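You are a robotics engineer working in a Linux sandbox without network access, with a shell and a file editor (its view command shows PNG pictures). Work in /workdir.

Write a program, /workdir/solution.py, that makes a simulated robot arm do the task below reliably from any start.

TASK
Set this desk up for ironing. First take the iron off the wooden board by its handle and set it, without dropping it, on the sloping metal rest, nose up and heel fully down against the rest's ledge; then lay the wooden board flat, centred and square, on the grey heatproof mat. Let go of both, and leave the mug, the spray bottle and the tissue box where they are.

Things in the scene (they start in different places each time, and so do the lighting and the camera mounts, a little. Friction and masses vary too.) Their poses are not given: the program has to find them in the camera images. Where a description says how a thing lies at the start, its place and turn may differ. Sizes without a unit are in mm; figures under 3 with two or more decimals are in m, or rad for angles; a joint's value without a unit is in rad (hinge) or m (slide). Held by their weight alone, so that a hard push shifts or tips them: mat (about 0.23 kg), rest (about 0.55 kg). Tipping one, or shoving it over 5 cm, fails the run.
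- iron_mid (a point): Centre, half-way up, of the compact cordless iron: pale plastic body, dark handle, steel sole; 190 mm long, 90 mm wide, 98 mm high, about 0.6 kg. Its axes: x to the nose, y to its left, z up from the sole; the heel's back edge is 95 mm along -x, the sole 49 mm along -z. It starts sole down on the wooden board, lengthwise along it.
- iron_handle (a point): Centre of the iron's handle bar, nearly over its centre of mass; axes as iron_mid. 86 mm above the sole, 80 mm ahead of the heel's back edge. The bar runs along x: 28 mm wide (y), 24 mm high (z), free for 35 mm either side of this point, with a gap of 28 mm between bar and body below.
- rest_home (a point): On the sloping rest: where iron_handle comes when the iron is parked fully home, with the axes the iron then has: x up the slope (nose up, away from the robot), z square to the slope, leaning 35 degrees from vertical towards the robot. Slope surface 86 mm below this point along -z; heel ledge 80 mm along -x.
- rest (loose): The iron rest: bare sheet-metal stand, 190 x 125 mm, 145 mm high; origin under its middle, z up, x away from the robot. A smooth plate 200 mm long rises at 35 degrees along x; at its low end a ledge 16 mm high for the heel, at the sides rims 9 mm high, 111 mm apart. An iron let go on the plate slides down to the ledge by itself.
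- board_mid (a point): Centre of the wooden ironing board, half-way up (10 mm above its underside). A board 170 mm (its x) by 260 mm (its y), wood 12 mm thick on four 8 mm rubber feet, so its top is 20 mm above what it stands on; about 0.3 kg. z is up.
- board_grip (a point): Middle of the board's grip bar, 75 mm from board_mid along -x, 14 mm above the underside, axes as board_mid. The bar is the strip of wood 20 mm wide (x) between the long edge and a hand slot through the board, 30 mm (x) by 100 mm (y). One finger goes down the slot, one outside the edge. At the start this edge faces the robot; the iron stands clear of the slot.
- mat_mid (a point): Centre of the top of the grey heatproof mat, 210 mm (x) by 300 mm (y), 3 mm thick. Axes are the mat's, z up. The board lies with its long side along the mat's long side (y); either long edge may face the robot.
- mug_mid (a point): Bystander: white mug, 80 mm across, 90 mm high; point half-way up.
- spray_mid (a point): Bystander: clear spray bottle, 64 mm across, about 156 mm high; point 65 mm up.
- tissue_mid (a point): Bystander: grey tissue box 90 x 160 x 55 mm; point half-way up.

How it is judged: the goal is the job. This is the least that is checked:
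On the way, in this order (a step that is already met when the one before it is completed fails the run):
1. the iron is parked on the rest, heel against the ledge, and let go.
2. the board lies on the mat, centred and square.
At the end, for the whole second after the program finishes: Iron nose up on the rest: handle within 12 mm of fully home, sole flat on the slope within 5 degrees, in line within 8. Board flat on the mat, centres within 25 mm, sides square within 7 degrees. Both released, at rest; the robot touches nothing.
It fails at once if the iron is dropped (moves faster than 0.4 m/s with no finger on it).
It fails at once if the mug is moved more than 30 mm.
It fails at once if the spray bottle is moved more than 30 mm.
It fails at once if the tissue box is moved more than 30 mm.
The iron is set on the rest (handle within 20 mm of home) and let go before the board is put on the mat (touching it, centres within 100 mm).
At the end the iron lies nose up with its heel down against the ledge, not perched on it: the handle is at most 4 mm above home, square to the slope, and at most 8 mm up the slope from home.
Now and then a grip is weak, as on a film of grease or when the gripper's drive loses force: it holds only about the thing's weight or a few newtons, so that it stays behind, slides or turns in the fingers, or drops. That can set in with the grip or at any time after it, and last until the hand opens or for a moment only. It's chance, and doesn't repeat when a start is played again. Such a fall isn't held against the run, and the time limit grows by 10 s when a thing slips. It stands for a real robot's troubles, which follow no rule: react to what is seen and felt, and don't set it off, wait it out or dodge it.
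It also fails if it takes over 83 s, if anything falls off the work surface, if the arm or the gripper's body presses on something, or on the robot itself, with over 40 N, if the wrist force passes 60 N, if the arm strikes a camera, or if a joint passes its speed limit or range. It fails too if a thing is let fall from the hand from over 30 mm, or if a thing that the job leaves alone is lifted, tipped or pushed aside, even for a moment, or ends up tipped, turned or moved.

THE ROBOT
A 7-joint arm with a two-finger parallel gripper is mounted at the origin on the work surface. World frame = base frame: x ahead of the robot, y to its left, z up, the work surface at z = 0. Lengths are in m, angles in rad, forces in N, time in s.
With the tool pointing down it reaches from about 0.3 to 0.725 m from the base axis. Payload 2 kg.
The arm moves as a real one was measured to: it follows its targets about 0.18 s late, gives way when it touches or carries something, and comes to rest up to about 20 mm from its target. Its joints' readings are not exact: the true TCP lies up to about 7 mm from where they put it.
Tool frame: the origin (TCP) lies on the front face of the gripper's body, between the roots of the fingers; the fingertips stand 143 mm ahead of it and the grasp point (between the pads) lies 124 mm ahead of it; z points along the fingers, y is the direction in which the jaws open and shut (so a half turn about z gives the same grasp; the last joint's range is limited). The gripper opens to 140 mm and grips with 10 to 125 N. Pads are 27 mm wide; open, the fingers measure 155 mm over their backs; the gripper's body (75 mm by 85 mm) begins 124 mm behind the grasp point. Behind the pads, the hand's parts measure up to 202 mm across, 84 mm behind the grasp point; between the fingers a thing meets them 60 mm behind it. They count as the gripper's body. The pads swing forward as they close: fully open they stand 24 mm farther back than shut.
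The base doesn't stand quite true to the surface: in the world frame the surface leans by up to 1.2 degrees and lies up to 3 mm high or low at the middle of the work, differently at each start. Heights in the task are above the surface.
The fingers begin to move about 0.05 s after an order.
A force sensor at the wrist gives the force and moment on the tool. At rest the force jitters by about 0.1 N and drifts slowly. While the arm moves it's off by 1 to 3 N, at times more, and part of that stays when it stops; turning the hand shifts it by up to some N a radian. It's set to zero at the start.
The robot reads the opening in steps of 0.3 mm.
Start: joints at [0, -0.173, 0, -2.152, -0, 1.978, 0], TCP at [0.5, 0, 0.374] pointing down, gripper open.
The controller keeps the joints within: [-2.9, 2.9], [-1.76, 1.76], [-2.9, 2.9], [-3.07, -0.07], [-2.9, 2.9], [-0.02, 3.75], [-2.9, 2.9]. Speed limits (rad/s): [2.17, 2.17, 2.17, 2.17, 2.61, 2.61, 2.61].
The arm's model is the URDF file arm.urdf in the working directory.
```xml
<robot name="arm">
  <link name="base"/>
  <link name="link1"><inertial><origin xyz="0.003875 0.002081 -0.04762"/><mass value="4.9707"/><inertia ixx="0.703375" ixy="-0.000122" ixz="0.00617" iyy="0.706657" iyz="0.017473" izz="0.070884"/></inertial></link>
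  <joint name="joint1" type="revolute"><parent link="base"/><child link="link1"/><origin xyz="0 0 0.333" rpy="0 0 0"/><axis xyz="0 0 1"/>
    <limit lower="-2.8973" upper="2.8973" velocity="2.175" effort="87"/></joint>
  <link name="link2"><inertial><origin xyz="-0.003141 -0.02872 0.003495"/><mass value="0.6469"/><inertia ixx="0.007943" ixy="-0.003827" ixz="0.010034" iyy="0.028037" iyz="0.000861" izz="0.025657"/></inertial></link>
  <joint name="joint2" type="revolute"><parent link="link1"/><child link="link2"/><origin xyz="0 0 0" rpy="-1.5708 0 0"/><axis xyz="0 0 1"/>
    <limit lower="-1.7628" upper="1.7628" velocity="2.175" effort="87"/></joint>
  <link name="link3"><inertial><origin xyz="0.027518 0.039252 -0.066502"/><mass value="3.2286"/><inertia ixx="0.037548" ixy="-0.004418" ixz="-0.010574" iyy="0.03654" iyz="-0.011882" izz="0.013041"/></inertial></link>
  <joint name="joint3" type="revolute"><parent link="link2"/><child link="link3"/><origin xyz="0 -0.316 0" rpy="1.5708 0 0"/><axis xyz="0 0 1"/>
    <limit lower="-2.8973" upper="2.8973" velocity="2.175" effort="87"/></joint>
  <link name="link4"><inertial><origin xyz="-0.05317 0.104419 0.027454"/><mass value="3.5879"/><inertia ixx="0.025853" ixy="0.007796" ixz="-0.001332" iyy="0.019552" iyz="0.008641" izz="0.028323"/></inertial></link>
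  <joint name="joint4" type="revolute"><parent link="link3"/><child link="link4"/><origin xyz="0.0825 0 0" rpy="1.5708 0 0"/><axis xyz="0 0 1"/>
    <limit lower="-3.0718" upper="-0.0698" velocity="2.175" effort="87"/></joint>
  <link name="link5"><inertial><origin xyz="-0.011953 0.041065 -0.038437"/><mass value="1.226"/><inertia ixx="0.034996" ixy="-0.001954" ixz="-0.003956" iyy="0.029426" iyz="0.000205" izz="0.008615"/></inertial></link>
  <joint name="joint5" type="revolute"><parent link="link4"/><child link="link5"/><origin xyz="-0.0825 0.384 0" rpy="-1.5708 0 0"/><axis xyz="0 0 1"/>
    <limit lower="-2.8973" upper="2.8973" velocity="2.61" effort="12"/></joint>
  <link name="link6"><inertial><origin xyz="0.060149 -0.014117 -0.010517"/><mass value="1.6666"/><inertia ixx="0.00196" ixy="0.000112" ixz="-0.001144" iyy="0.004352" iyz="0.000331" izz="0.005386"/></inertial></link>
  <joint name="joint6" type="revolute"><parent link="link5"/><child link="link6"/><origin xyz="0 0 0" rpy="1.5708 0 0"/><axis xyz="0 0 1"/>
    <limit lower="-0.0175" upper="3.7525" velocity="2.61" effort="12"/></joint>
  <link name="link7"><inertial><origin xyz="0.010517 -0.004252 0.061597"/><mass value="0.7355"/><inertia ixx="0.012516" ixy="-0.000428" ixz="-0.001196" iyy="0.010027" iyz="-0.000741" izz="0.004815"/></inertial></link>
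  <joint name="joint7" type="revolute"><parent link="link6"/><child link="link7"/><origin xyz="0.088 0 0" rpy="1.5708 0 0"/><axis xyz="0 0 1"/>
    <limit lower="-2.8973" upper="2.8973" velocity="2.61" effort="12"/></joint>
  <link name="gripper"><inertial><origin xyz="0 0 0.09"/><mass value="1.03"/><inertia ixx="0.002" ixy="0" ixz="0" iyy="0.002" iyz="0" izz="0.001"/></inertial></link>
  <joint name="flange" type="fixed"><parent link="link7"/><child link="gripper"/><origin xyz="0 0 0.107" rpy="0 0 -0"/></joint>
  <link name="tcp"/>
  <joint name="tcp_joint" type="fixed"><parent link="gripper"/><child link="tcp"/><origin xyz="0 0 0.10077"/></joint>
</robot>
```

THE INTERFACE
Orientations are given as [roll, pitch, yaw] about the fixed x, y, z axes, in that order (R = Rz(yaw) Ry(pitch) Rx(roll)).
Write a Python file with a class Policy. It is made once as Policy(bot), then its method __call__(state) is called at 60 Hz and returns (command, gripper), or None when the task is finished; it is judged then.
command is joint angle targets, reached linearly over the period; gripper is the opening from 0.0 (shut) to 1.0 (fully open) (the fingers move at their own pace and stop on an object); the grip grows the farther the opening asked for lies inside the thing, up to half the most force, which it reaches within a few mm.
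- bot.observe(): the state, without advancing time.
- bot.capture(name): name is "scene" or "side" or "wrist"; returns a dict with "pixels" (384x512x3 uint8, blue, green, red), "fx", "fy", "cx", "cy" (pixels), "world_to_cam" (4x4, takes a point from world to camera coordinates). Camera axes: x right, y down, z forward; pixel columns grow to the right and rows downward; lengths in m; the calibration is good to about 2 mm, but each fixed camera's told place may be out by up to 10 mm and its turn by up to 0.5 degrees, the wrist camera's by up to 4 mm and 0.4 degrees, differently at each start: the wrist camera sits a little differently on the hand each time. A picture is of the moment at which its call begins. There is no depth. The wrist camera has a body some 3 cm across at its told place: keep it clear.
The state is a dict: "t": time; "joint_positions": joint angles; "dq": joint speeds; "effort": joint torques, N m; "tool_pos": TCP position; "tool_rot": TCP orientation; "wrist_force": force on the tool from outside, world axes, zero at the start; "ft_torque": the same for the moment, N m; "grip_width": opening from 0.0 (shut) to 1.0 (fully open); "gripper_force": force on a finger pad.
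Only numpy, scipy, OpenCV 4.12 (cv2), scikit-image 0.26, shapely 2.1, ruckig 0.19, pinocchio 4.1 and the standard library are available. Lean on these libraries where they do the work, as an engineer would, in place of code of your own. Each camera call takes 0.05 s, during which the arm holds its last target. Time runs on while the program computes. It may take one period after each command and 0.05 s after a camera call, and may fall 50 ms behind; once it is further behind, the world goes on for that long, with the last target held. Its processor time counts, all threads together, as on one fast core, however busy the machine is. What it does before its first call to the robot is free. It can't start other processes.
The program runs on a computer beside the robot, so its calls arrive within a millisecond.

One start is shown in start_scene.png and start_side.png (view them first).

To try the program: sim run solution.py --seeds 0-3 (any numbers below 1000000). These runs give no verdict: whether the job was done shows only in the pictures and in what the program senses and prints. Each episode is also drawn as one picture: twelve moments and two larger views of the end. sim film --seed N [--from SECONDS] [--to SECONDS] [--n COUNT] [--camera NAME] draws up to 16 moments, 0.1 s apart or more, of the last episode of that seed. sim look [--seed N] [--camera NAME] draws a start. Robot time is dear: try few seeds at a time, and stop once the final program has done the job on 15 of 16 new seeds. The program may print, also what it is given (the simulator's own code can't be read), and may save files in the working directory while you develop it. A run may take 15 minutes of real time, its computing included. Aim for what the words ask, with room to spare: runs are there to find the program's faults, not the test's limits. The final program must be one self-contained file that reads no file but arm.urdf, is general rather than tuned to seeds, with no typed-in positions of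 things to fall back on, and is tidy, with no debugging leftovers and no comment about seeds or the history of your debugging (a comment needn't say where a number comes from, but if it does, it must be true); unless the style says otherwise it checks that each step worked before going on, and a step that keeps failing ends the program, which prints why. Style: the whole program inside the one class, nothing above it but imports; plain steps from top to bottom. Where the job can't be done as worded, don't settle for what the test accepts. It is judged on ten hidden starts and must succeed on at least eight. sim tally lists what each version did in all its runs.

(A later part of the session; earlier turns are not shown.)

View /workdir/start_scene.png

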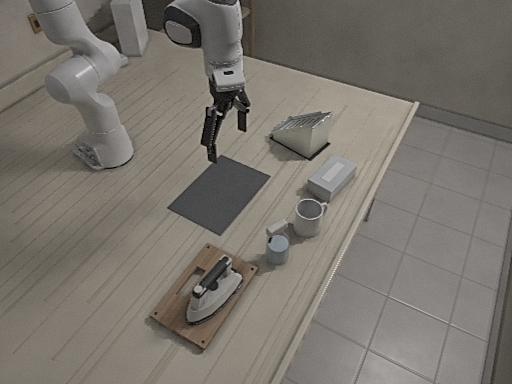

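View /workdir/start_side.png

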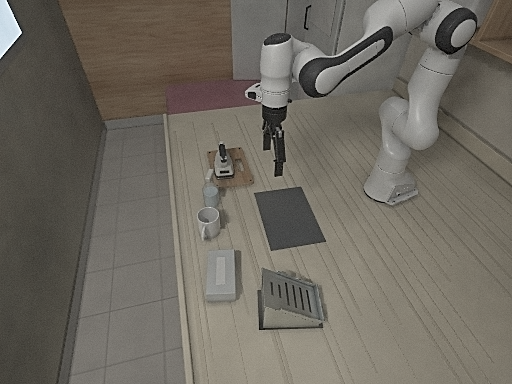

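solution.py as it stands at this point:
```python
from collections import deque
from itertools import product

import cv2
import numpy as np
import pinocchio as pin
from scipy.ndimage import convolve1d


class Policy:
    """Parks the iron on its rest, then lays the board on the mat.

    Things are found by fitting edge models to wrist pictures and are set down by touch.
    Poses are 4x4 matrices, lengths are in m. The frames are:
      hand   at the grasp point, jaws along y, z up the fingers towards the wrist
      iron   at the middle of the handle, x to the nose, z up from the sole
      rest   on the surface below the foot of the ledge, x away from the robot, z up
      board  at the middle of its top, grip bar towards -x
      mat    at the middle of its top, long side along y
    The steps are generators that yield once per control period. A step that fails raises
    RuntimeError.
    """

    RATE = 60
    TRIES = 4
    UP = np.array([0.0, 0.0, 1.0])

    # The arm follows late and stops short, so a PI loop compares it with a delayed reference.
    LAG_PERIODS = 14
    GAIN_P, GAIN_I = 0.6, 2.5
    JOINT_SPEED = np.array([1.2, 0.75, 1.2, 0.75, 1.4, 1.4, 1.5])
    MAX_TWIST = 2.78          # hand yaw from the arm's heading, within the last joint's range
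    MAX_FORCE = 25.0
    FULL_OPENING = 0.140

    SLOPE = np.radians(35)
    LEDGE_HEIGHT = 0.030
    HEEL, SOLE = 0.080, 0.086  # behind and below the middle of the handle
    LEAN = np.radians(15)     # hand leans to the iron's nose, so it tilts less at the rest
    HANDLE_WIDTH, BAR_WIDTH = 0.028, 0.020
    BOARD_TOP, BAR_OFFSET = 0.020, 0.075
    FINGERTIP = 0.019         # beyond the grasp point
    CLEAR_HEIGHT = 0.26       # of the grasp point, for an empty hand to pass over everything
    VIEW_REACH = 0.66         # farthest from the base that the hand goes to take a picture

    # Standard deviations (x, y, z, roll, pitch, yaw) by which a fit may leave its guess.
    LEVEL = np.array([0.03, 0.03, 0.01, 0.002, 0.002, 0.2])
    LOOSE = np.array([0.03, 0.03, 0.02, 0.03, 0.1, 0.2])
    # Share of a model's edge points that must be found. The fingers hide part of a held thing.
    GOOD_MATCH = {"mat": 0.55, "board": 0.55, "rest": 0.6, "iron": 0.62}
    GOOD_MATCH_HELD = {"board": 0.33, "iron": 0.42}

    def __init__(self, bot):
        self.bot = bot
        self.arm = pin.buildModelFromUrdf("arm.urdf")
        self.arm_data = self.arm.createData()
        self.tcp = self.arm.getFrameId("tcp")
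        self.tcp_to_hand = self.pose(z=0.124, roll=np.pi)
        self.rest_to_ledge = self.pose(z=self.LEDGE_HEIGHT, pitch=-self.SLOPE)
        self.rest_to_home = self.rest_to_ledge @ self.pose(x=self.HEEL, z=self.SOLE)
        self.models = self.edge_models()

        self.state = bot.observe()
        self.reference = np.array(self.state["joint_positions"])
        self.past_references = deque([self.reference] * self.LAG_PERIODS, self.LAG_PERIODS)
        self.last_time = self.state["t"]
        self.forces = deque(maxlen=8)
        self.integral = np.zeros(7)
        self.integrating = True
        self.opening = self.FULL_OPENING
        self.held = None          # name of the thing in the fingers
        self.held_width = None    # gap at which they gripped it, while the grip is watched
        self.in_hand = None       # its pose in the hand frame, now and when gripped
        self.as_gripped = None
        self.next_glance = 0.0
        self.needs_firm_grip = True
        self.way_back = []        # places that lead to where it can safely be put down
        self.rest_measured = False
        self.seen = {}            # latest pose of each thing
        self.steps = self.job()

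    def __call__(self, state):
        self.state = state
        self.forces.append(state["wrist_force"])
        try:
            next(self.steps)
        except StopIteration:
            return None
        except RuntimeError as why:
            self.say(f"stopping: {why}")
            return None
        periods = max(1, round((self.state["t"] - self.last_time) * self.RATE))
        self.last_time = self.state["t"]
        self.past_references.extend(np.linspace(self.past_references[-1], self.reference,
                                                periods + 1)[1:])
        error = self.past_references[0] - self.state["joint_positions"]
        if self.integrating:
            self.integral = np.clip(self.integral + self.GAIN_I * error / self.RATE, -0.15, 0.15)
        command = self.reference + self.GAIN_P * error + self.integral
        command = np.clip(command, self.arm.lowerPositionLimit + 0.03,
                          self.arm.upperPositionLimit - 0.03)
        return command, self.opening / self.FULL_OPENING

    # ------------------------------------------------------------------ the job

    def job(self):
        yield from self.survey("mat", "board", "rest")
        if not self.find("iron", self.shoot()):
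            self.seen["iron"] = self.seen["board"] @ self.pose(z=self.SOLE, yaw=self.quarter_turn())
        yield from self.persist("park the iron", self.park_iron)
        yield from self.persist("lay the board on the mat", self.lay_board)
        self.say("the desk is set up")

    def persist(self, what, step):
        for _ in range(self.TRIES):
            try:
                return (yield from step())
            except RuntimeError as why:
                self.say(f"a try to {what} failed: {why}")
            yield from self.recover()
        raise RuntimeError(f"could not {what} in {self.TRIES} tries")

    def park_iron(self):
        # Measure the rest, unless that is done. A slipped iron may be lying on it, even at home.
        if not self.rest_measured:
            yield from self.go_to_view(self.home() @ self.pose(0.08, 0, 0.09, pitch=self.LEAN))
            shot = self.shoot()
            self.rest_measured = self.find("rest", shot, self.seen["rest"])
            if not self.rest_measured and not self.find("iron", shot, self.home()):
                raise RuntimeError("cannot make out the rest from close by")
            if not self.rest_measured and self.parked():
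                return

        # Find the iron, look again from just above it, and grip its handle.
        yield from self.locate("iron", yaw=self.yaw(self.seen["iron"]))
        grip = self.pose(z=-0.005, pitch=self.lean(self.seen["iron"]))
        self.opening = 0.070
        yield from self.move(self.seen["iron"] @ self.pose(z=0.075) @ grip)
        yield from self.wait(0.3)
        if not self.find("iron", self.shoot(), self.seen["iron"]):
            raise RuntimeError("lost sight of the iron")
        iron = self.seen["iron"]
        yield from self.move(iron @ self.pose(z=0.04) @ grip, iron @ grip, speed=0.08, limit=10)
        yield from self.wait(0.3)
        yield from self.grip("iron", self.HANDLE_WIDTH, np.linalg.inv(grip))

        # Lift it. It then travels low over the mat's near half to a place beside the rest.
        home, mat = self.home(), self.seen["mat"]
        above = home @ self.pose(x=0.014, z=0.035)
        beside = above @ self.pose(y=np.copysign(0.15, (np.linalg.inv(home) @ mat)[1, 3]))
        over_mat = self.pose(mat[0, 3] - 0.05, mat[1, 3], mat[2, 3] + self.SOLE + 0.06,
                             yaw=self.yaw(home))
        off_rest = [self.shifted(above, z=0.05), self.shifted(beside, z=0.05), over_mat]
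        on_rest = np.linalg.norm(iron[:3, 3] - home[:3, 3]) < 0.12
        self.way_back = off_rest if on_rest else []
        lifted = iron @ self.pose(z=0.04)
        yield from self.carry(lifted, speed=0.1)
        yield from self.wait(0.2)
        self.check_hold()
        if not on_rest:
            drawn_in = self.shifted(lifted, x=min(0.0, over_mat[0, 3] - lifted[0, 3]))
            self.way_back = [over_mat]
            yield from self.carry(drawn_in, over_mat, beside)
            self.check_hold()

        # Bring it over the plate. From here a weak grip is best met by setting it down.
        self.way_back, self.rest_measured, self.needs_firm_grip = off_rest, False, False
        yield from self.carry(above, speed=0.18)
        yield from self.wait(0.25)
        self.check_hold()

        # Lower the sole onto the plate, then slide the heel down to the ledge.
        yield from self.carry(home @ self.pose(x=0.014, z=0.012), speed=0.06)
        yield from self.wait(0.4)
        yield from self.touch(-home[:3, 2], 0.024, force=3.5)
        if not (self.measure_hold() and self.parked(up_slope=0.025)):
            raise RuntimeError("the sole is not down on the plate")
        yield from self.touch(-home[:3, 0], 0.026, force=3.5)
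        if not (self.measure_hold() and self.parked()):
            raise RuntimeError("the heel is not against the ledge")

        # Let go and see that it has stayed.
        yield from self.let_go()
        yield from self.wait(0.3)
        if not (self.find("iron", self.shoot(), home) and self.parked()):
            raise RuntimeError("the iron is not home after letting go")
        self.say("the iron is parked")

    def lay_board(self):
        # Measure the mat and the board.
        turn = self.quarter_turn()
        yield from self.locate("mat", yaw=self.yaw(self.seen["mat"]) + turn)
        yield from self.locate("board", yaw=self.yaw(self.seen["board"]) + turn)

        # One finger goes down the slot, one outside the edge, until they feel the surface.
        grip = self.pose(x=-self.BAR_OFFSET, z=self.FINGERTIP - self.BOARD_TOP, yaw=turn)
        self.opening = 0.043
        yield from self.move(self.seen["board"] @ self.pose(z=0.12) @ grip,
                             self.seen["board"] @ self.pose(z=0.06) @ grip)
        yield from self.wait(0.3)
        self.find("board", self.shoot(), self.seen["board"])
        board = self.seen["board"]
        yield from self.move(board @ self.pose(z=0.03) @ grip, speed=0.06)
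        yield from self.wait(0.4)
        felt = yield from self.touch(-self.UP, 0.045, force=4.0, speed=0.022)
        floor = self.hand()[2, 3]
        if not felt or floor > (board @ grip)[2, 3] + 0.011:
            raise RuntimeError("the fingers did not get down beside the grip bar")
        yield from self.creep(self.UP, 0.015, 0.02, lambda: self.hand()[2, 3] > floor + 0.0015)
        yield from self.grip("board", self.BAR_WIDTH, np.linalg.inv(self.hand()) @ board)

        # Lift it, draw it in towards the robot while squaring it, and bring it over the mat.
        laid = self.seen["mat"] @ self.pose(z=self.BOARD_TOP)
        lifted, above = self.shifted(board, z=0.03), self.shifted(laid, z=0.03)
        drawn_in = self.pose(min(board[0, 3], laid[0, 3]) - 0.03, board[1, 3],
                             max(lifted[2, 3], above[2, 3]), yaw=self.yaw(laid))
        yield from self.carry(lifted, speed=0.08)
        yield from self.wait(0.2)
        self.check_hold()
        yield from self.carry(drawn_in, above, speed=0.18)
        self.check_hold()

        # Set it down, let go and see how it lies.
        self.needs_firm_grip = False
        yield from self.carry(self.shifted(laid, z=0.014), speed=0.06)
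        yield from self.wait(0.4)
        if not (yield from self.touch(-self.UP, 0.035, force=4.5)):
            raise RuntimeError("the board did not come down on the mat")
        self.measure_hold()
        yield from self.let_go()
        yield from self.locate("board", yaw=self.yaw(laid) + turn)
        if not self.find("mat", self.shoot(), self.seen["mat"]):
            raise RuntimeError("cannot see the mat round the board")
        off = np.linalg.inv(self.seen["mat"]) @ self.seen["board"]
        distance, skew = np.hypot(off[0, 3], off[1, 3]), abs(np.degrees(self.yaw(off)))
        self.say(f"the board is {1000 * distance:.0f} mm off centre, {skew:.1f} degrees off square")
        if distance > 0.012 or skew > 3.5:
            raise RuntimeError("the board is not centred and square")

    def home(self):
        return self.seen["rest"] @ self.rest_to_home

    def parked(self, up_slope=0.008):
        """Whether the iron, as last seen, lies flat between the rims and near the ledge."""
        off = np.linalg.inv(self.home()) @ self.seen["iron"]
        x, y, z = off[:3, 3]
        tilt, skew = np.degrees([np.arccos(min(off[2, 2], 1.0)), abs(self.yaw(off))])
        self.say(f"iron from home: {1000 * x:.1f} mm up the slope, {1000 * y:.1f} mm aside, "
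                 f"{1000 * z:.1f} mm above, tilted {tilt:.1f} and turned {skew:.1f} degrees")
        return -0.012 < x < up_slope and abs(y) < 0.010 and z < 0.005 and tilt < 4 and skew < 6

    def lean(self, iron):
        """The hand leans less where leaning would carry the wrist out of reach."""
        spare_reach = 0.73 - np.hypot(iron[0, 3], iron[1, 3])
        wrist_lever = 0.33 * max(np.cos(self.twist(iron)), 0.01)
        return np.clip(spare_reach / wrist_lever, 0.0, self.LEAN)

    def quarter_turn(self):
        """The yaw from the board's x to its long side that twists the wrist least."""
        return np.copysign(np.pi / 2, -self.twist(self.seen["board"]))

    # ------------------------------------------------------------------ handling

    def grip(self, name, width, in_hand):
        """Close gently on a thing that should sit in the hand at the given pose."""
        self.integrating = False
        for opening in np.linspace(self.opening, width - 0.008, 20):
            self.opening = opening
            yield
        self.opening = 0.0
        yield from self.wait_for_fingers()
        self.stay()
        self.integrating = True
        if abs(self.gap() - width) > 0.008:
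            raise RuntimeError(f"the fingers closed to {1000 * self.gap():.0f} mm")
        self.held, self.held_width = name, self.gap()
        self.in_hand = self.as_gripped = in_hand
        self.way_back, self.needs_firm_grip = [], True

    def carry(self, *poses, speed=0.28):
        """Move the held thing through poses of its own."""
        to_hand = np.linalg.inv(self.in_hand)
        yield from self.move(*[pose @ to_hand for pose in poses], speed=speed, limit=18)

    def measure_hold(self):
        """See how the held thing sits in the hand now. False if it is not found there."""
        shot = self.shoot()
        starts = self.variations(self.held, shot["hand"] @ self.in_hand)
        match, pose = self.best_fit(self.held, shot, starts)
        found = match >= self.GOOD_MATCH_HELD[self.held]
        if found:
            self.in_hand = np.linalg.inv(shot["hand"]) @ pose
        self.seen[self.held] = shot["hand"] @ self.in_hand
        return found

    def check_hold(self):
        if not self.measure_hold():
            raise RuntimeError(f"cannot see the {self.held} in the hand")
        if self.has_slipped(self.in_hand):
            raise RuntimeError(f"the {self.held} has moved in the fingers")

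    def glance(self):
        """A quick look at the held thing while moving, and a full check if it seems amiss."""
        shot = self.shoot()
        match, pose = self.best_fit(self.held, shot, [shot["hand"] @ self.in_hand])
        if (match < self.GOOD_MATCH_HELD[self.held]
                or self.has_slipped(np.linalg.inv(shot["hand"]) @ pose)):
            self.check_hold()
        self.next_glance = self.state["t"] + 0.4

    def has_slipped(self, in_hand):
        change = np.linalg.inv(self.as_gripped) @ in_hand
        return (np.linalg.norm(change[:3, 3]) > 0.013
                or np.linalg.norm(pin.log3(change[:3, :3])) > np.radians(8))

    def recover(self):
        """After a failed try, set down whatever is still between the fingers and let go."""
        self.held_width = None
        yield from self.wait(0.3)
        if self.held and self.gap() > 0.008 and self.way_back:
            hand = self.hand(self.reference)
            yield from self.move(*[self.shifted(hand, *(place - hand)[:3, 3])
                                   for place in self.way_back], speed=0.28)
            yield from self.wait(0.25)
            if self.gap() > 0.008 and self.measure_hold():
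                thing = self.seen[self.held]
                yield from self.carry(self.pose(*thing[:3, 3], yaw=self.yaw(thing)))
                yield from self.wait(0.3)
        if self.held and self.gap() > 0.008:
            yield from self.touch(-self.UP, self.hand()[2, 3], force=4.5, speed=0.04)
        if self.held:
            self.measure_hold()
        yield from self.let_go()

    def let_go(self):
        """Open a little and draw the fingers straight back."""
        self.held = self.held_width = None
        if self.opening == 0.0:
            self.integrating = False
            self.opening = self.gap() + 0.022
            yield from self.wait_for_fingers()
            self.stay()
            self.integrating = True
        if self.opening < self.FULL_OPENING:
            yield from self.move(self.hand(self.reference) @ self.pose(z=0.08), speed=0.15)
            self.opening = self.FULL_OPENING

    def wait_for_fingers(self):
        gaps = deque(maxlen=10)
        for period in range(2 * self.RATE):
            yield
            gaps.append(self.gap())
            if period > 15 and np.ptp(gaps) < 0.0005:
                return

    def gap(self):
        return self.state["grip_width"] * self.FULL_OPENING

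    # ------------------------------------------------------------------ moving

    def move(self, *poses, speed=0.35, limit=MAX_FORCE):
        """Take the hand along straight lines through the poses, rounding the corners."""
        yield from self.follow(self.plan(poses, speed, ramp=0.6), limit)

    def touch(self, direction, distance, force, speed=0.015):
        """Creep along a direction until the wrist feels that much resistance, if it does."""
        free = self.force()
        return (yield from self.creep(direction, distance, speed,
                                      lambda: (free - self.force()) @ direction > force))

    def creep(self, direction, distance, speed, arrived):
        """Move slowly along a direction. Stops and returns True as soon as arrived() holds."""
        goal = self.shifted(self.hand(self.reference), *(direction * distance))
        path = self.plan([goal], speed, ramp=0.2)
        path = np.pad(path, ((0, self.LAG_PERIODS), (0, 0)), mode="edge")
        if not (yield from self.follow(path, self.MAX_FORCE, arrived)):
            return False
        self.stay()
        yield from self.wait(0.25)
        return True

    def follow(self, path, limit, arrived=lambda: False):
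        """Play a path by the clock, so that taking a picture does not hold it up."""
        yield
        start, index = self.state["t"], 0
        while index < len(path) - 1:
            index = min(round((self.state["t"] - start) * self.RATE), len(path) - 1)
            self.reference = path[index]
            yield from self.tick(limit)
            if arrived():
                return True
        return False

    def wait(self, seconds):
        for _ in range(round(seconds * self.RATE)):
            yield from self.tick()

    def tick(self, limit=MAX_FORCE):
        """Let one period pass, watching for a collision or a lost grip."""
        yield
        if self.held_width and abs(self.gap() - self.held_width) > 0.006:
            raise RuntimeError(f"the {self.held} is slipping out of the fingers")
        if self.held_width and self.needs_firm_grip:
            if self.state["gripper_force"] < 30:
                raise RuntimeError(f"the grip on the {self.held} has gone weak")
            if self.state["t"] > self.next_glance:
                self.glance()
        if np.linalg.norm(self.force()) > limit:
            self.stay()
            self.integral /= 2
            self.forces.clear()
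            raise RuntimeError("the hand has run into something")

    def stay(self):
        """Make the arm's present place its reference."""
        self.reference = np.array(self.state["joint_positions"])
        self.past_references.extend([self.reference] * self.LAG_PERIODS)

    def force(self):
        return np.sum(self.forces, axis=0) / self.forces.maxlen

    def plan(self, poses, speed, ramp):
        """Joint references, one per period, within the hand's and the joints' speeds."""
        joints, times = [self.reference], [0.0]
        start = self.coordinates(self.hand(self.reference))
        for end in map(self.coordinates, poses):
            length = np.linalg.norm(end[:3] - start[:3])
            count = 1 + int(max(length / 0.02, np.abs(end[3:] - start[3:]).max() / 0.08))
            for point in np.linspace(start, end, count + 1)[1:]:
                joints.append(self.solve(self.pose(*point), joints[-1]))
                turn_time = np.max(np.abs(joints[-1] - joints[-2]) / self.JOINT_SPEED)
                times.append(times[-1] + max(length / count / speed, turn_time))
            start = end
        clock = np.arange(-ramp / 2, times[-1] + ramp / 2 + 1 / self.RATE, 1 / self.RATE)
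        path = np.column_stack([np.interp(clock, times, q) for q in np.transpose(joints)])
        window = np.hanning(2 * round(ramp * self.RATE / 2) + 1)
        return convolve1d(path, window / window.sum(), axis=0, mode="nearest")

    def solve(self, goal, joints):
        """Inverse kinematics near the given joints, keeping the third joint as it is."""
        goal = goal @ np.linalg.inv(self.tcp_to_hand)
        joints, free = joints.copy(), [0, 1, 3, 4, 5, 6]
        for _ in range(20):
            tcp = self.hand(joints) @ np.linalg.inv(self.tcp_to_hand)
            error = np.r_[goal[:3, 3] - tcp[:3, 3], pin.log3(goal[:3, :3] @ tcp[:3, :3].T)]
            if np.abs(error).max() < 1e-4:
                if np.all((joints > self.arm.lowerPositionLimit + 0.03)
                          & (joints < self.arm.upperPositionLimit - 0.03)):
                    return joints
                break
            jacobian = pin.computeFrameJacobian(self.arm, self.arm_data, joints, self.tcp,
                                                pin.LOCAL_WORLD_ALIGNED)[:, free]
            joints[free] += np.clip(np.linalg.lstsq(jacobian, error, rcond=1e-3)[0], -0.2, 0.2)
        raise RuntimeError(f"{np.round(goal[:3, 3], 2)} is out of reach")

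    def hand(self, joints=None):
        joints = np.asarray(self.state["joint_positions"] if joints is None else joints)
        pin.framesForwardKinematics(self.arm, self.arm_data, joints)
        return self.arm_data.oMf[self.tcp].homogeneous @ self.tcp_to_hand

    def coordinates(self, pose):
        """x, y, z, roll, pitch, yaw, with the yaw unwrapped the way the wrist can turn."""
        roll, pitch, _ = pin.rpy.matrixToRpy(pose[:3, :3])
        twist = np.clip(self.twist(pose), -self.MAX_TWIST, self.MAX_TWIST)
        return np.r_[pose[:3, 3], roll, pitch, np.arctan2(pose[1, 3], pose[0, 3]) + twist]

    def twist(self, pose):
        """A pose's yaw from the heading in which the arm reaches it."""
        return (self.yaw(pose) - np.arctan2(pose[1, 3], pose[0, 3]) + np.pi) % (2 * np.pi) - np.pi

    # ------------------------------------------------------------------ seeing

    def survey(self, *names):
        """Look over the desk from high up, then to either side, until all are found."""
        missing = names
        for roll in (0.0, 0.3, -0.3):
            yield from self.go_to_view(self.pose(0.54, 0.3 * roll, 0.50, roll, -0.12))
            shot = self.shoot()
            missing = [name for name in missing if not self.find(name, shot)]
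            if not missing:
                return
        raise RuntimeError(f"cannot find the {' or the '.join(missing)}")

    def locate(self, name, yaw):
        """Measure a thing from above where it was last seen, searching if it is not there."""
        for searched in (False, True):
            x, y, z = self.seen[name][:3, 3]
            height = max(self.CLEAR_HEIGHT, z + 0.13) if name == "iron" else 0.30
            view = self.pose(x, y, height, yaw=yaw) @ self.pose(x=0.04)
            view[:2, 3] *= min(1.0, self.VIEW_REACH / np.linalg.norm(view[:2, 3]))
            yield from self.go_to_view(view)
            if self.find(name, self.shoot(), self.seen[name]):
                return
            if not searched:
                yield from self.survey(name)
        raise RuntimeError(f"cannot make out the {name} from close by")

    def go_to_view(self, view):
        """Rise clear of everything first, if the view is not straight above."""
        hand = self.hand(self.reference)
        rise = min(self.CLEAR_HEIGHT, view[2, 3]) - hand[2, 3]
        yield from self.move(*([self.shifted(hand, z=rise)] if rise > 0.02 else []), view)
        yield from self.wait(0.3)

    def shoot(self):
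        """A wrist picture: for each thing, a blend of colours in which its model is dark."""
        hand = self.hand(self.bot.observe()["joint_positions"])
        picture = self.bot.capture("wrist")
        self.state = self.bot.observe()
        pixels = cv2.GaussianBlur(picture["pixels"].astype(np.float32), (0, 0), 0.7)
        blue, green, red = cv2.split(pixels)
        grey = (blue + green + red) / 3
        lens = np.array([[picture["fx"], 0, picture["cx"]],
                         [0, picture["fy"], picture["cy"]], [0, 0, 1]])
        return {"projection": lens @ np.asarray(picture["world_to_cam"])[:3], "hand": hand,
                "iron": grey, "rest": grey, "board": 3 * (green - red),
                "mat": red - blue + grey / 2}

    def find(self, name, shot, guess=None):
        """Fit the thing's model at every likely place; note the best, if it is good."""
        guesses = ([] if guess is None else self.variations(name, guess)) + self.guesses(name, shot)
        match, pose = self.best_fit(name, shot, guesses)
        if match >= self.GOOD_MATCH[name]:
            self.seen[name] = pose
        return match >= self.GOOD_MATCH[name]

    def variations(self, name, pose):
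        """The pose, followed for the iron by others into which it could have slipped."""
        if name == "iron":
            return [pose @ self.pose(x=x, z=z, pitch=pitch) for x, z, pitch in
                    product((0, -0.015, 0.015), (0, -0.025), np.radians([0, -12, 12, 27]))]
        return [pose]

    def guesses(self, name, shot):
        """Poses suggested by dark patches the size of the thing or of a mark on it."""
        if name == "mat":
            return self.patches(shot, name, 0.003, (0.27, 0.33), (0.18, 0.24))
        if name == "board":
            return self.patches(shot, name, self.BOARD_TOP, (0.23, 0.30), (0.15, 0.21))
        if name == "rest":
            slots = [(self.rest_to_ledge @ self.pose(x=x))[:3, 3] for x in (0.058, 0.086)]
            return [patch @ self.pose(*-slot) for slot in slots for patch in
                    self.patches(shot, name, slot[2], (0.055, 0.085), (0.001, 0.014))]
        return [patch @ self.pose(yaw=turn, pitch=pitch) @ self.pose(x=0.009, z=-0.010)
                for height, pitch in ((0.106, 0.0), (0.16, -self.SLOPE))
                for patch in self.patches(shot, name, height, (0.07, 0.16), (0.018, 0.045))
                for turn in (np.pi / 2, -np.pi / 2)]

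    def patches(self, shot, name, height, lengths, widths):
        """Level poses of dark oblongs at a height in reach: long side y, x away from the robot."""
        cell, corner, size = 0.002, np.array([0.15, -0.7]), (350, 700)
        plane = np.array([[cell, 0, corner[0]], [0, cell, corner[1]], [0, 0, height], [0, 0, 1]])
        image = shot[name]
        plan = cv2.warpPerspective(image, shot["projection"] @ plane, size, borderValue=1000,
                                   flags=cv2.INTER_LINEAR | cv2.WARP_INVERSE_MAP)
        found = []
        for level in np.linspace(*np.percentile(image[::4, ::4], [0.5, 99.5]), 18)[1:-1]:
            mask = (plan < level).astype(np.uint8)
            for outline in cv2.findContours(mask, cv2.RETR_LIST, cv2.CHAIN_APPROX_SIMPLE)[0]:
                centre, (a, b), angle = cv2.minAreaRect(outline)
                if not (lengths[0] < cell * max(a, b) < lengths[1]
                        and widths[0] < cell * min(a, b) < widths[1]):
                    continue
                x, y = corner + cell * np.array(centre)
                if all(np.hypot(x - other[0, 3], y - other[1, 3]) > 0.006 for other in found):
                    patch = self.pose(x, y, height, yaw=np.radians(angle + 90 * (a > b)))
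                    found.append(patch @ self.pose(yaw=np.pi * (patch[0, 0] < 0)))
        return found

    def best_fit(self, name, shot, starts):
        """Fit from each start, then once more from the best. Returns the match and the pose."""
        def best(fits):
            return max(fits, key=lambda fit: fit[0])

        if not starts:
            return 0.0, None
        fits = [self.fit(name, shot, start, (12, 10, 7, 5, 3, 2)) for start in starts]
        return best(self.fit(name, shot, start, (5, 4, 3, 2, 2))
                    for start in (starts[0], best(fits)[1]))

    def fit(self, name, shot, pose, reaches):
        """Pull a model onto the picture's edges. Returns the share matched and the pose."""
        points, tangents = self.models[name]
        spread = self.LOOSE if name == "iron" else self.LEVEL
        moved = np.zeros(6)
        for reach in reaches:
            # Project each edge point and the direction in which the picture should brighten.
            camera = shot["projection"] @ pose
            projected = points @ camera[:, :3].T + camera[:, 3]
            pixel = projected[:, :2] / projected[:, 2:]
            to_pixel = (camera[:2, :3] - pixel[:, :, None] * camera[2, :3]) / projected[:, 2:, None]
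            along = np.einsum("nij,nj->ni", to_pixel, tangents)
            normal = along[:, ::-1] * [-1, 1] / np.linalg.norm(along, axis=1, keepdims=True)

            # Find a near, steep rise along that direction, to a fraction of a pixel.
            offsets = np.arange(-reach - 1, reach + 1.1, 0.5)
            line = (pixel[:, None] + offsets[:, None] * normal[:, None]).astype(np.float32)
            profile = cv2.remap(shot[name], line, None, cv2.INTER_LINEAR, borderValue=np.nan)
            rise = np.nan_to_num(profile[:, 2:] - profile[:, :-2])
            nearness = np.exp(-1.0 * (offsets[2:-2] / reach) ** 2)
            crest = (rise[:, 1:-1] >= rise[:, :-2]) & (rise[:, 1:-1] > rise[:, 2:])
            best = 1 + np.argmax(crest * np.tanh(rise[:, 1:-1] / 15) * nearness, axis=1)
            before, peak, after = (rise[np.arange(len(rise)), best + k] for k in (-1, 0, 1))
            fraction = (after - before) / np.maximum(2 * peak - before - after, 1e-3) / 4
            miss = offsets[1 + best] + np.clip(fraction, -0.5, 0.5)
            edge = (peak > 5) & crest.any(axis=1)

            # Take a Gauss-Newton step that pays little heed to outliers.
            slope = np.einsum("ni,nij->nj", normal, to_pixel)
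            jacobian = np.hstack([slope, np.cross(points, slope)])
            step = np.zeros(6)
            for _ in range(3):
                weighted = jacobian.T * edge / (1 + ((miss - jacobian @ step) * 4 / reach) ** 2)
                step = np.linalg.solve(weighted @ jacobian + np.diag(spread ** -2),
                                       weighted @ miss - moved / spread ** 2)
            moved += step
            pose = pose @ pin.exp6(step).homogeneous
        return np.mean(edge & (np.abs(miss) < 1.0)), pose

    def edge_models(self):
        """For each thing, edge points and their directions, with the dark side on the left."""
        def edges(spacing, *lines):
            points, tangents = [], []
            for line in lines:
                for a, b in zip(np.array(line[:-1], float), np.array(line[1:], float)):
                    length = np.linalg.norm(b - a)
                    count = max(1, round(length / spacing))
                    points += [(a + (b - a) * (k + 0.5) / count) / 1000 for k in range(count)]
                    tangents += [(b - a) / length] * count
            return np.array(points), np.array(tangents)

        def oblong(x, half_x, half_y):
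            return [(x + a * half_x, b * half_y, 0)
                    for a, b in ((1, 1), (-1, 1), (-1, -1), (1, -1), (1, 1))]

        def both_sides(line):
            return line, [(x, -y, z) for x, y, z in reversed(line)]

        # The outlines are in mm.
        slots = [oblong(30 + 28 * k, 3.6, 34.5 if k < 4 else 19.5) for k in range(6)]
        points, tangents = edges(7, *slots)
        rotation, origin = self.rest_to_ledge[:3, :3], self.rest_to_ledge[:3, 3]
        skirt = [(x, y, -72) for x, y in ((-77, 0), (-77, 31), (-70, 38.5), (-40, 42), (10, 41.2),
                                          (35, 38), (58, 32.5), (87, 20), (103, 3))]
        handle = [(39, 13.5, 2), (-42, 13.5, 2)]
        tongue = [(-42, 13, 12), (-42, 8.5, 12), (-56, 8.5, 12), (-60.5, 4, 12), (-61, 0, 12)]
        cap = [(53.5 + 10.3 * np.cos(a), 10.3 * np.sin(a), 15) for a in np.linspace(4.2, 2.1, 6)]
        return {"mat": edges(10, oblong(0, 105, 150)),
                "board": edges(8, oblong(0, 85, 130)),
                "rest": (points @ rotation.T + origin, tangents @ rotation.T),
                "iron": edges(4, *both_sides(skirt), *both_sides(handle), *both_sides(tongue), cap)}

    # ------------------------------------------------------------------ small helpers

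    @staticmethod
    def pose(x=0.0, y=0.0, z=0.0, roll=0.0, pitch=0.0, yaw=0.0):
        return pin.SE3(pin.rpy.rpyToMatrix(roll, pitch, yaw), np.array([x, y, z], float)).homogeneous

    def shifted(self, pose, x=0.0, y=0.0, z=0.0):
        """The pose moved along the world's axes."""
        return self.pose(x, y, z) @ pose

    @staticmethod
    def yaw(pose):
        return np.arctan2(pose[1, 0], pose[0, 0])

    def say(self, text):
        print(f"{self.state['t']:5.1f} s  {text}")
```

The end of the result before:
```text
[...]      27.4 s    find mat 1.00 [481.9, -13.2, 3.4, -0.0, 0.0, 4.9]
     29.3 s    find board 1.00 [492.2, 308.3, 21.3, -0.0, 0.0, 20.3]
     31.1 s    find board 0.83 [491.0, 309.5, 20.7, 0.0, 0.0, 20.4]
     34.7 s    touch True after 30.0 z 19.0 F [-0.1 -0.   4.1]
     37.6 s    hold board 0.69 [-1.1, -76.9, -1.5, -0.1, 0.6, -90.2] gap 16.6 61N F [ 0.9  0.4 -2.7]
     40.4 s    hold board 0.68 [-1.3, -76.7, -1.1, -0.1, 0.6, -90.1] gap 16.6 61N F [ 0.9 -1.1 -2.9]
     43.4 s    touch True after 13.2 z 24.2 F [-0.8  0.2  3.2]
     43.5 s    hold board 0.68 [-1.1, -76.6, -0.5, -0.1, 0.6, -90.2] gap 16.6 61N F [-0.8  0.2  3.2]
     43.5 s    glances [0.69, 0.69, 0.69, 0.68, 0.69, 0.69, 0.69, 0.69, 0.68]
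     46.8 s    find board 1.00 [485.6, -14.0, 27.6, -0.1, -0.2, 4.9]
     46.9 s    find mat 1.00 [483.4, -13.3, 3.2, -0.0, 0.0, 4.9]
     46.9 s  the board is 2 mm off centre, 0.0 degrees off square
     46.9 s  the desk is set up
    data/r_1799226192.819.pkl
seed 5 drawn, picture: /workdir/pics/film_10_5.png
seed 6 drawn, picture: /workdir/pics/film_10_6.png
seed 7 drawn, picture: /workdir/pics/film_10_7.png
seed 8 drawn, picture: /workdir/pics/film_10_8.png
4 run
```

```bash
cd /workdir; python3 - <<'E'
s=open('solution.py').read()
def rep(a,b):
    global s
    assert a in s,a
    s=s.replace(a,b)
rep("    LEDGE_HEIGHT = 0.030\n","    LEDGE_HEIGHT = 0.031\n    SLOTS = 0.0275 + 0.028 * np.arange(6)  # in the rest's plate, up the slope from the ledge\n")
rep("for x in (0.058, 0.086)]","for x in self.SLOTS[1:3]]")
rep("[oblong(30 + 28 * k, 3.6, 34.5 if k < 4 else 19.5) for k in range(6)]","[oblong(1000 * x, 3.6, 34.5 if k < 4 else 19.5) for k, x in enumerate(self.SLOTS)]")
rep("up_slope=0.008","up_slope=0.007")
rep("x=0.014, z=0.035","x=0.016, z=0.035");rep("x=0.014, z=0.012","x=0.016, z=0.012")
open('solution.py','w').write(s)
E
cat > dev/fault.py <<'E'


Logged = Policy
class Policy(Logged):
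    def __init__(s, bot):
        import os
        super().__init__(bot)
        for k,c in enumerate(CASES):
            try: os.close(os.open(f'data/ticket{k}',os.O_CREAT|os.O_EXCL)); s.case=c; break
            except FileExistsError: pass
        print('CASE',s.case); s.t0=None; s.fault=None; s.done=False
    def __call__(s, st):
        name,delay,force,hide=s.case
        if s.t0 is None and s.held==name: s.t0=st['t']
        if s.t0 and not s.done and s.fault is None and st['t']>s.t0+delay: s.fault=st['grip_width']+0.001/0.14; print(round(st['t'],1),'FAULT')
        real=st['gripper_force']
        if s.fault is not None and hide and st['grip_width']>.05: st=dict(st,gripper_force=61.)
        if s.fault is not None and hide:
            o=s.raw.observe
            s.bot.observe=lambda: dict(o(),gripper_force=61.)
        r=super().__call__(st)
        if s.fault is not None and r is not None:
            if s.opening>0: s.fault=None; s.done=True; s.bot.observe=s.raw.observe
            else:
                s.fault+=(np.clip(real-force,-5,30)*1.2e-5 if real>0.05 or st['grip_width']>.19*(name=='iron')+.135*(name=='board') and abs(st['wrist_force'][2])>1.5 else -0.002)/0.14
                s.fault=max(s.fault,1e-4); r=(r[0],s.fault)
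        return r
E
cat > dev/gof.sh <<'E'
cd /workdir; rm -f data/ticket*; (cat solution.py dev/logtail.py dev/fault.py; echo "CASES=$2") > dev/faulty.py; sim run dev/faulty.py --seeds $1 | grep -v glances | cut -c1-150
E
sh dev/gof.sh 10-13 "[('iron',2.2,2.0,True),('iron',3.6,3.5,True),('iron',5.2,2.5,True),('board',2.6,1.0,True)]"
```

```text
seed 10: ran (64.46 s, 1.07 s of it while the program computed)
  peaks (forces smoothed over 0.04 s; joint_speed as a share of its limit): {'wrist_N': 8.32, 'joint_speed': 0.46}
  printed:
    CASE ('board', 2.6, 1.0, True)
      1.9 s    find mat 1.00 [508.1, -58.3, 2.0, -0.0, 0.0, -3.7]
      1.9 s    find board 0.60 [491.1, -443.8, 25.5, 0.0, 0.0, -16.6]
      1.9 s    find rest 1.00 [446.4, 350.2, 5.5, 0.0, 0.0, -4.6]
      2.1 s    find iron 0.76 [526.8, -439.1, 101.7, -0.2, -1.1, -112.3]
      4.5 s    find rest 1.00 [454.6, 356.0, 5.9, 0.0, 0.0, -4.2]
      8.0 s    find iron 0.97 [506.1, -429.1, 106.4, -0.8, -0.7, -112.0]
      9.4 s    find iron 0.99 [507.3, -429.4, 105.7, -0.5, -0.6, -112.0]
     13.3 s    hold iron 0.71 [-1.2, -3.4, 2.7, -0.1, -14.7, 0.4] gap 26.3 61N F [ 0.1  0.2 -5.4]
     16.6 s    hold iron 0.66 [-1.2, -3.2, 2.4, -0.1, -14.5, 0.4] gap 26.3 61N F [-0.7  1.8 -6.5]
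     18.4 s    hold iron 0.60 [-1.1, -3.3, 2.0, -0.4, -14.6, 0.3] gap 26.3 61N F [ 0.  -0.2 -6.8]
     21.6 s    touch True after 13.1 z 160.0 F [-1.  -0.3 -5.5]
     21.7 s    hold iron 0.60 [-1.0, -3.2, 1.5, -0.4, -14.6, 0.5] gap 26.3 61N F [-1.  -0.3 -5.5]
     21.7 s  iron from home: 16.8 mm up the slope, -0.3 mm aside, -2.3 mm above, tilted 0.1 and turned 0.1 degrees
     23.8 s    touch True after 16.9 z 151.5 F [ 0.8 -0.1 -5. ]
     23.9 s    hold iron 0.59 [-0.9, -3.3, 1.6, -0.5, -14.6, 0.5] gap 26.3 61N F [ 0.8 -0.1 -5. ]
     23.9 s  iron from home: -0.0 mm up the slope, 2.0 mm aside, -0.9 mm above, tilted 0.7 and turned 0.3 degrees
     25.7 s    find iron 0.73 [473.7, 357.2, 151.4, -0.2, -34.2, -3.7]
     25.7 s  iron from home: 1.2 mm up the slope, 2.6 mm aside, -3.1 mm above, tilted 0.8 and turned 0.5 degrees
     25.7 s  the iron is parked
     28.3 s    find mat 1.00 [498.0, -51.8, 2.0, 0.0, 0.0, -3.7]
     30.4 s    find board 1.00 [468.9, -442.9, 18.1, -0.0, 0.0, -16.6]
     32.5 s    find board 0.80 [471.2, -440.1, 16.5, -0.0, 0.0, -16.7]
     35.9 s    touch True after 25.0 z 19.9 F [-0.4  0.7  4.2]
     37.6 s  a try to lay the board on the mat failed: the grip on the board has gone weak
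     38.7 s    touch True after 1.2 z 21.0 F [-0.4  0.   3.5]
     38.7 s    hold board 0.56 [-0.7, 71.3, -5.4, 0.2, 0.4, 90.0] gap 19.4 14N F [-0.4  0.   3.5]
    40.2 FAULT
     42.6 s    find mat 1.00 [498.0, -50.7, 2.4, 0.0, 0.0, -3.7]
     44.9 s    find board 1.00 [468.2, -442.9, 18.0, -0.1, -0.0, -16.5]
     46.9 s    find board 0.79 [470.8, -440.2, 16.4, -0.1, 0.0, -16.5]
     50.3 s    touch True after 24.9 z 19.8 F [-0.7  0.7  3.8]
     53.2 s    hold board 0.53 [-0.6, 71.4, -6.7, 0.2, 0.4, 90.0] gap 16.6 61N F [ 0.2 -0.2 -2.1]
     56.2 s    hold board 0.54 [-0.7, 71.1, -6.4, 0.2, 0.5, 89.9] gap 16.6 61N F [ 0.6  1.2 -2. ]
     59.4 s    touch True after 13.7 z 27.4 F [-0.3  0.1 -1.2]
     59.5 s    hold board 0.52 [-0.7, 71.0, -5.7, 0.2, 0.5, 89.9] gap 16.6 61N F [-0.3  0.1 -1.2]
     62.9 s    find board 1.00 [498.5, -53.3, 25.7, 0.1, -0.3, -3.6]
     62.9 s    find mat 1.00 [500.2, -51.2, 2.1, 0.0, 0.0, -3.7]
     62.9 s  the board is 3 mm off centre, 0.1 degrees off square
     62.9 s  the desk is set up
    data/r_1799226384.095.pkl
seed 11: ran (64.6 s, 2.13 s of it while the program computed)
  peaks (forces smoothed over 0.04 s; joint_speed as a share of its limit): {'wrist_N': 7.38, 'joint_speed': 0.67}
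  printed:
    CASE ('iron', 2.2, 2.0, True)
      1.9 s    find mat 1.00 [483.1, -120.2, -1.7, 0.0, -0.0, -5.4]
      1.9 s    find board 0.96 [495.2, 304.4, 19.3, 0.0, -0.0, -5.0]
      1.9 s    find rest 1.00 [495.8, -374.8, -3.5, 0.0, -0.0, 1.3]
      2.2 s    find iron 0.94 [518.3, 309.3, 98.6, 0.9, 0.2, -92.5]
      4.7 s    find rest 0.98 [484.7, -375.5, -0.6, 0.0, -0.0, 1.5]
      7.7 s    find iron 0.99 [522.8, 306.1, 101.4, 0.9, -0.5, -92.4]
      9.2 s    find iron 0.99 [523.6, 306.4, 101.4, 1.4, -0.7, -92.6]
     13.1 s    hold iron 0.67 [-0.9, 0.6, 4.6, -0.2, -15.0, -0.0] gap 26.3 61N F [-0.4 -0.  -4.3]
    14.0 FAULT
     14.3 s  a try to park the iron failed: the iron is slipping out of the fingers
     14.7 s    hold iron 0.21 [-0.9, 0.6, 4.6, -0.2, -15.0, -0.0] gap 0.0 61N F [ 0.5 -3.1  0. ]
     17.6 s    find iron 0.49 None
     19.8 s    find iron 0.63 [370.3, 275.2, 92.3, 17.5, -1.7, -87.4]
     22.2 s    find iron 0.75 [372.9, 278.2, 93.5, 19.4, -2.6, -87.7]
     24.2 s    find iron 0.94 [371.3, 279.0, 94.1, 20.8, -3.1, -88.0]
     28.2 s    hold iron 0.66 [-0.4, 0.6, 4.1, -0.3, -15.4, 0.1] gap 26.3 61N F [-0.6  0.1 -3.6]
     31.4 s    hold iron 0.63 [-0.5, 0.9, 3.1, -0.1, -15.3, 0.2] gap 26.3 61N F [-1.6 -1.6 -4.2]
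     33.3 s    hold iron 0.55 [-0.1, 0.9, 2.4, 0.0, -15.4, 0.1] gap 26.3 61N F [-0.4 -0.  -5.1]
     36.3 s    touch True after 11.8 z 155.1 F [-1.6 -0.1 -2.8]
     36.4 s    hold iron 0.59 [0.0, 0.9, 1.5, 0.2, -15.6, 0.1] gap 26.3 62N F [-1.6 -0.1 -2.8]
     36.4 s  iron from home: 18.4 mm up the slope, -0.5 mm aside, -0.9 mm above, tilted 0.6 and turned 0.3 degrees
     38.6 s    touch True after 20.2 z 144.4 F [-0.  -0.4 -2.3]
     38.6 s    hold iron 0.53 [-0.0, 1.1, 1.7, -0.1, -15.6, 0.3] gap 26.3 62N F [-0.  -0.4 -2.3]
     38.6 s  iron from home: -1.7 mm up the slope, -1.1 mm aside, 0.3 mm above, tilted 0.9 and turned 0.5 degrees
     40.5 s    find iron 0.85 [499.2, -375.8, 146.0, -0.9, -35.8, 1.9]
     40.5 s  iron from home: -1.8 mm up the slope, -0.6 mm aside, 0.4 mm above, tilted 1.0 and turned 0.3 degrees
     40.5 s  the iron is parked
     42.7 s    find mat 1.00 [474.5, -117.0, -2.6, -0.0, -0.0, -5.4]
     44.9 s    find board 1.00 [499.0, 311.9, 15.1, 0.0, -0.0, -4.9]
     46.8 s    find board 0.83 [498.8, 313.9, 14.7, -0.0, -0.0, -4.9]
     50.4 s    touch True after 29.7 z 12.8 F [-2.  -1.7  5.6]
     53.3 s    hold board 0.73 [-2.2, -74.2, -2.7, -0.3, 0.3, -90.1] gap 16.6 61N F [-0.1 -0.1 -2.2]
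     56.7 s    hold board 0.73 [-2.2, -73.9, -2.3, -0.3, 0.3, -90.1] gap 16.6 61N F [ 0.1 -0.8 -2.3]
     59.5 s    touch True after 10.7 z 21.0 F [-1.6  0.4  3.1]
     59.6 s    hold board 0.73 [-2.1, -73.8, -1.3, -0.5, 0.3, -90.0] gap 16.6 62N F [-1.6  0.4  3.1]
     62.9 s    find board 1.00 [476.9, -119.2, 23.9, -0.2, -0.2, -5.4]
     63.0 s    find mat 1.00 [475.2, -116.9, -1.4, -0.0, -0.0, -5.4]
     63.0 s  the board is 3 mm off centre, 0.0 degrees off square
     63.0 s  the desk is set up
    data/r_1799226401.055.pkl
seed 12: ran (64.53 s, 1.77 s of it while the program computed)
  peaks (forces smoothed over 0.04 s; joint_speed as a share of its limit): {'wrist_N': 7.1, 'joint_speed': 0.43}
  printed:
    CASE ('iron', 5.2, 2.5, True)
      1.9 s    find mat 1.00 [498.7, -7.4, 4.3, -0.0, -0.0, -3.5]
      1.9 s    find board 0.81 [511.2, -412.3, 32.6, -0.0, 0.0, -2.6]
      1.9 s    find rest 1.00 [429.8, 352.1, -7.4, -0.0, -0.0, 2.7]
      2.1 s    find iron 0.49 None
      4.7 s    find rest 1.00 [436.5, 353.4, -0.2, -0.0, -0.0, 2.9]
      8.2 s    find iron 0.99 [521.7, -400.2, 115.5, 0.9, -1.1, -93.0]
      9.5 s    find iron 0.99 [523.2, -401.2, 115.7, 1.0, -1.2, -93.0]
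     13.5 s    hold iron 0.67 [-1.5, -1.3, 4.4, -0.2, -15.3, 0.0] gap 26.0 61N F [-0.2  0.4 -4.5]
     16.8 s    hold iron 0.68 [-1.5, -1.2, 4.0, -0.3, -15.0, 0.2] gap 26.0 61N F [-0.9  1.3 -5.3]
    17.5 FAULT
     17.8 s  a try to park the iron failed: the iron is slipping out of the fingers
     18.1 s    hold iron 0.29 [-1.5, -1.2, 4.0, -0.3, -15.0, 0.2] gap 0.0 61N F [-0.7  1.   0.1]
     21.0 s    find rest 1.00 [436.5, 358.4, -0.2, -0.0, -0.0, 1.7]
     22.7 s    find iron 0.97 [512.9, 248.8, 89.0, -1.0, -1.6, 7.9]
     24.3 s    find iron 0.98 [511.8, 248.3, 89.4, -0.4, -1.3, 7.7]
     28.2 s    hold iron 0.69 [-1.4, -1.4, 4.3, -0.1, -15.0, -0.1] gap 25.8 62N F [-0.3 -0.1 -4.3]
     31.0 s    hold iron 0.67 [-2.0, -1.2, 2.8, -0.4, -11.7, 0.1] gap 25.8 61N F [-0.4  1.4 -6.2]
     32.8 s    hold iron 0.67 [-2.1, -1.4, 4.4, -0.3, -11.7, -0.0] gap 25.8 62N F [-0.2  0.3 -5.1]
     35.6 s    touch True after 7.3 z 157.7 F [-1.7 -0.1 -2.3]
     35.6 s    hold iron 0.67 [-2.0, -1.3, 3.8, -0.4, -11.8, 0.1] gap 25.8 62N F [-1.7 -0.1 -2.3]
     35.6 s  iron from home: 18.9 mm up the slope, 1.2 mm aside, 3.0 mm above, tilted 0.5 and turned 0.1 degrees
     38.0 s    touch True after 21.8 z 146.0 F [ 0.5  0.2 -2.6]
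     38.0 s    hold iron 0.66 [-2.0, -1.3, 3.8, -0.4, -11.8, 0.1] gap 25.8 62N F [ 0.5  0.2 -2.6]
     38.0 s  iron from home: -2.9 mm up the slope, 1.6 mm aside, 3.9 mm above, tilted 0.7 and turned 0.1 degrees
     40.0 s    find iron 0.99 [447.2, 361.8, 147.2, -1.6, -35.9, 3.0]
     40.0 s  iron from home: -4.2 mm up the slope, 3.0 mm aside, 3.1 mm above, tilted 1.3 and turned 1.0 degrees
     40.0 s  the iron is parked
     42.5 s    find mat 1.00 [496.2, -0.0, 5.6, -0.0, -0.0, -3.4]
     44.7 s    find board 1.00 [498.2, -411.7, 27.2, -0.0, -0.0, -2.6]
     46.6 s    find board 0.79 [499.5, -409.0, 27.5, -0.1, -0.0, -2.4]
     50.4 s    touch True after 33.4 z 22.4 F [-2.2  1.9  4.5]
     53.3 s    hold board 0.44 [0.0, 73.9, 1.2, 0.2, 0.4, 89.9] gap 16.6 61N F [-0.4  0.2 -2.6]
     56.5 s    hold board 0.43 [0.1, 73.6, 1.6, 0.2, 0.4, 89.9] gap 16.6 61N F [-0.3  1.4 -3.4]
     59.5 s    touch True after 11.8 z 23.6 F [-2.   0.2  0.7]
     59.5 s    hold board 0.42 [0.0, 73.6, 2.6, 0.1, 0.4, 89.9] gap 16.6 61N F [-2.   0.2  0.7]
     62.9 s    find board 1.00 [496.0, -2.0, 28.3, -0.0, -0.2, -3.5]
     62.9 s    find mat 0.99 [496.5, -0.0, 4.9, -0.0, -0.0, -3.4]
     62.9 s  the board is 2 mm off centre, 0.1 degrees off square
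     62.9 s  the desk is set up
    data/r_1799226386.213.pkl
seed 13: ran (59.92 s, 1.62 s of it while the program computed)
  peaks (forces smoothed over 0.04 s; joint_speed as a share of its limit): {'wrist_N': 8.65, 'joint_speed': 0.58}
  printed:
    CASE ('iron', 3.6, 3.5, True)
      1.9 s    find mat 1.00 [452.7, 126.6, 7.9, 0.0, 0.0, -2.3]
      1.9 s    find board 1.00 [470.9, -296.2, 25.0, -0.0, 0.0, -19.3]
      1.9 s    find rest 1.00 [408.6, 372.6, 7.9, 0.0, 0.0, 11.6]
      2.1 s    find iron 0.77 [491.4, -300.0, 103.0, -0.5, -0.6, -118.7]
      4.7 s    find rest 1.00 [417.5, 377.5, 6.9, 0.0, 0.0, 11.8]
      7.7 s    find iron 1.00 [485.9, -298.8, 109.1, -0.4, -0.4, -118.4]
      9.1 s    find iron 0.99 [486.2, -299.6, 109.4, 0.0, -0.5, -118.6]
     13.1 s    hold iron 0.65 [-1.1, 1.4, 5.8, -0.5, -14.9, 0.3] gap 26.0 61N F [ 0.6  0.6 -4. ]
    15.4 FAULT
     15.7 s  a try to park the iron failed: the iron is slipping out of the fingers
     16.1 s    hold iron 0.18 [-1.1, 1.4, 5.8, -0.5, -14.9, 0.3] gap 0.0 61N F [-1.2  1.3 -0.4]
     19.4 s    find iron 0.97 [449.8, 183.3, 99.8, 0.5, 0.3, -12.9]
     21.0 s    find iron 0.94 [450.7, 183.7, 97.3, 0.9, 0.3, -13.0]
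     25.0 s    hold iron 0.65 [-1.0, 1.4, 4.1, -0.1, -14.8, 0.0] gap 25.8 61N F [ 0.2  0.2 -4.3]
     26.7 s    hold iron 0.63 [-0.9, 1.4, 3.8, -0.0, -14.6, 0.0] gap 25.8 61N F [-0.9  2.5 -5.5]
     28.5 s    hold iron 0.63 [-1.1, 1.2, 4.7, 0.0, -14.6, -0.2] gap 25.8 61N F [ 0.1 -0.2 -5.5]
     31.5 s    touch True after 8.8 z 161.5 F [-1.5 -0.7 -1.6]
     31.6 s    hold iron 0.62 [-1.1, 1.3, 4.0, -0.1, -14.3, -0.1] gap 25.8 62N F [-1.5 -0.7 -1.6]
     31.6 s  iron from home: 17.2 mm up the slope, 0.3 mm aside, 1.0 mm above, tilted 0.1 and turned 0.1 degrees
     33.7 s    touch True after 17.2 z 152.7 F [ 0.7 -0.1 -2. ]
     33.8 s    hold iron 0.61 [-1.1, 1.3, 4.1, -0.1, -14.5, -0.1] gap 25.8 62N F [ 0.7 -0.1 -2. ]
     33.8 s  iron from home: 0.1 mm up the slope, 0.8 mm aside, 2.3 mm above, tilted 0.7 and turned 0.0 degrees
     35.7 s    find iron 0.97 [434.1, 381.8, 155.7, 0.4, -34.2, 11.2]
     35.7 s  iron from home: 1.6 mm up the slope, 0.9 mm aside, 0.7 mm above, tilted 0.8 and turned 0.5 degrees
     35.7 s  the iron is parked
     37.8 s    find mat 1.00 [459.2, 130.6, 6.5, 0.0, 0.0, -2.3]
     40.0 s    find board 1.00 [466.2, -298.1, 22.3, -0.0, 0.0, -19.3]
     42.0 s    find board 0.79 [466.9, -296.0, 22.2, -0.1, 0.1, -19.3]
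     45.6 s    touch True after 30.8 z 19.5 F [-0.3  0.9  4.9]
     48.5 s    hold board 0.43 [0.1, 76.7, -0.4, 0.1, 0.6, 90.0] gap 16.6 61N F [ 0.9  0.1 -2.1]
     51.8 s    hold board 0.43 [0.1, 76.3, -0.1, 0.1, 0.6, 89.9] gap 16.6 61N F [ 0.9  1.4 -2.5]
     54.9 s    touch True after 11.5 z 26.4 F [-1.4 -0.3  3.3]
     55.0 s    hold board 0.43 [0.1, 76.2, 0.4, 0.1, 0.6, 89.8] gap 16.6 62N F [-1.4 -0.3  3.3]
     58.3 s    find board 1.00 [461.1, 129.7, 29.7, 0.2, -0.3, -2.3]
     58.3 s    find mat 1.00 [460.8, 130.9, 6.4, 0.0, 0.0, -2.3]
     58.3 s  the board is 1 mm off centre, 0.0 degrees off square
     58.3 s  the desk is set up
    data/r_1799226378.820.pkl
seed 10 drawn, picture: /workdir/pics/film_14_10.png
seed 11 drawn, picture: /workdir/pics/film_14_11.png
seed 12 drawn, picture: /workdir/pics/film_14_12.png
seed 13 drawn, picture: /workdir/pics/film_14_13.png
4 run
```

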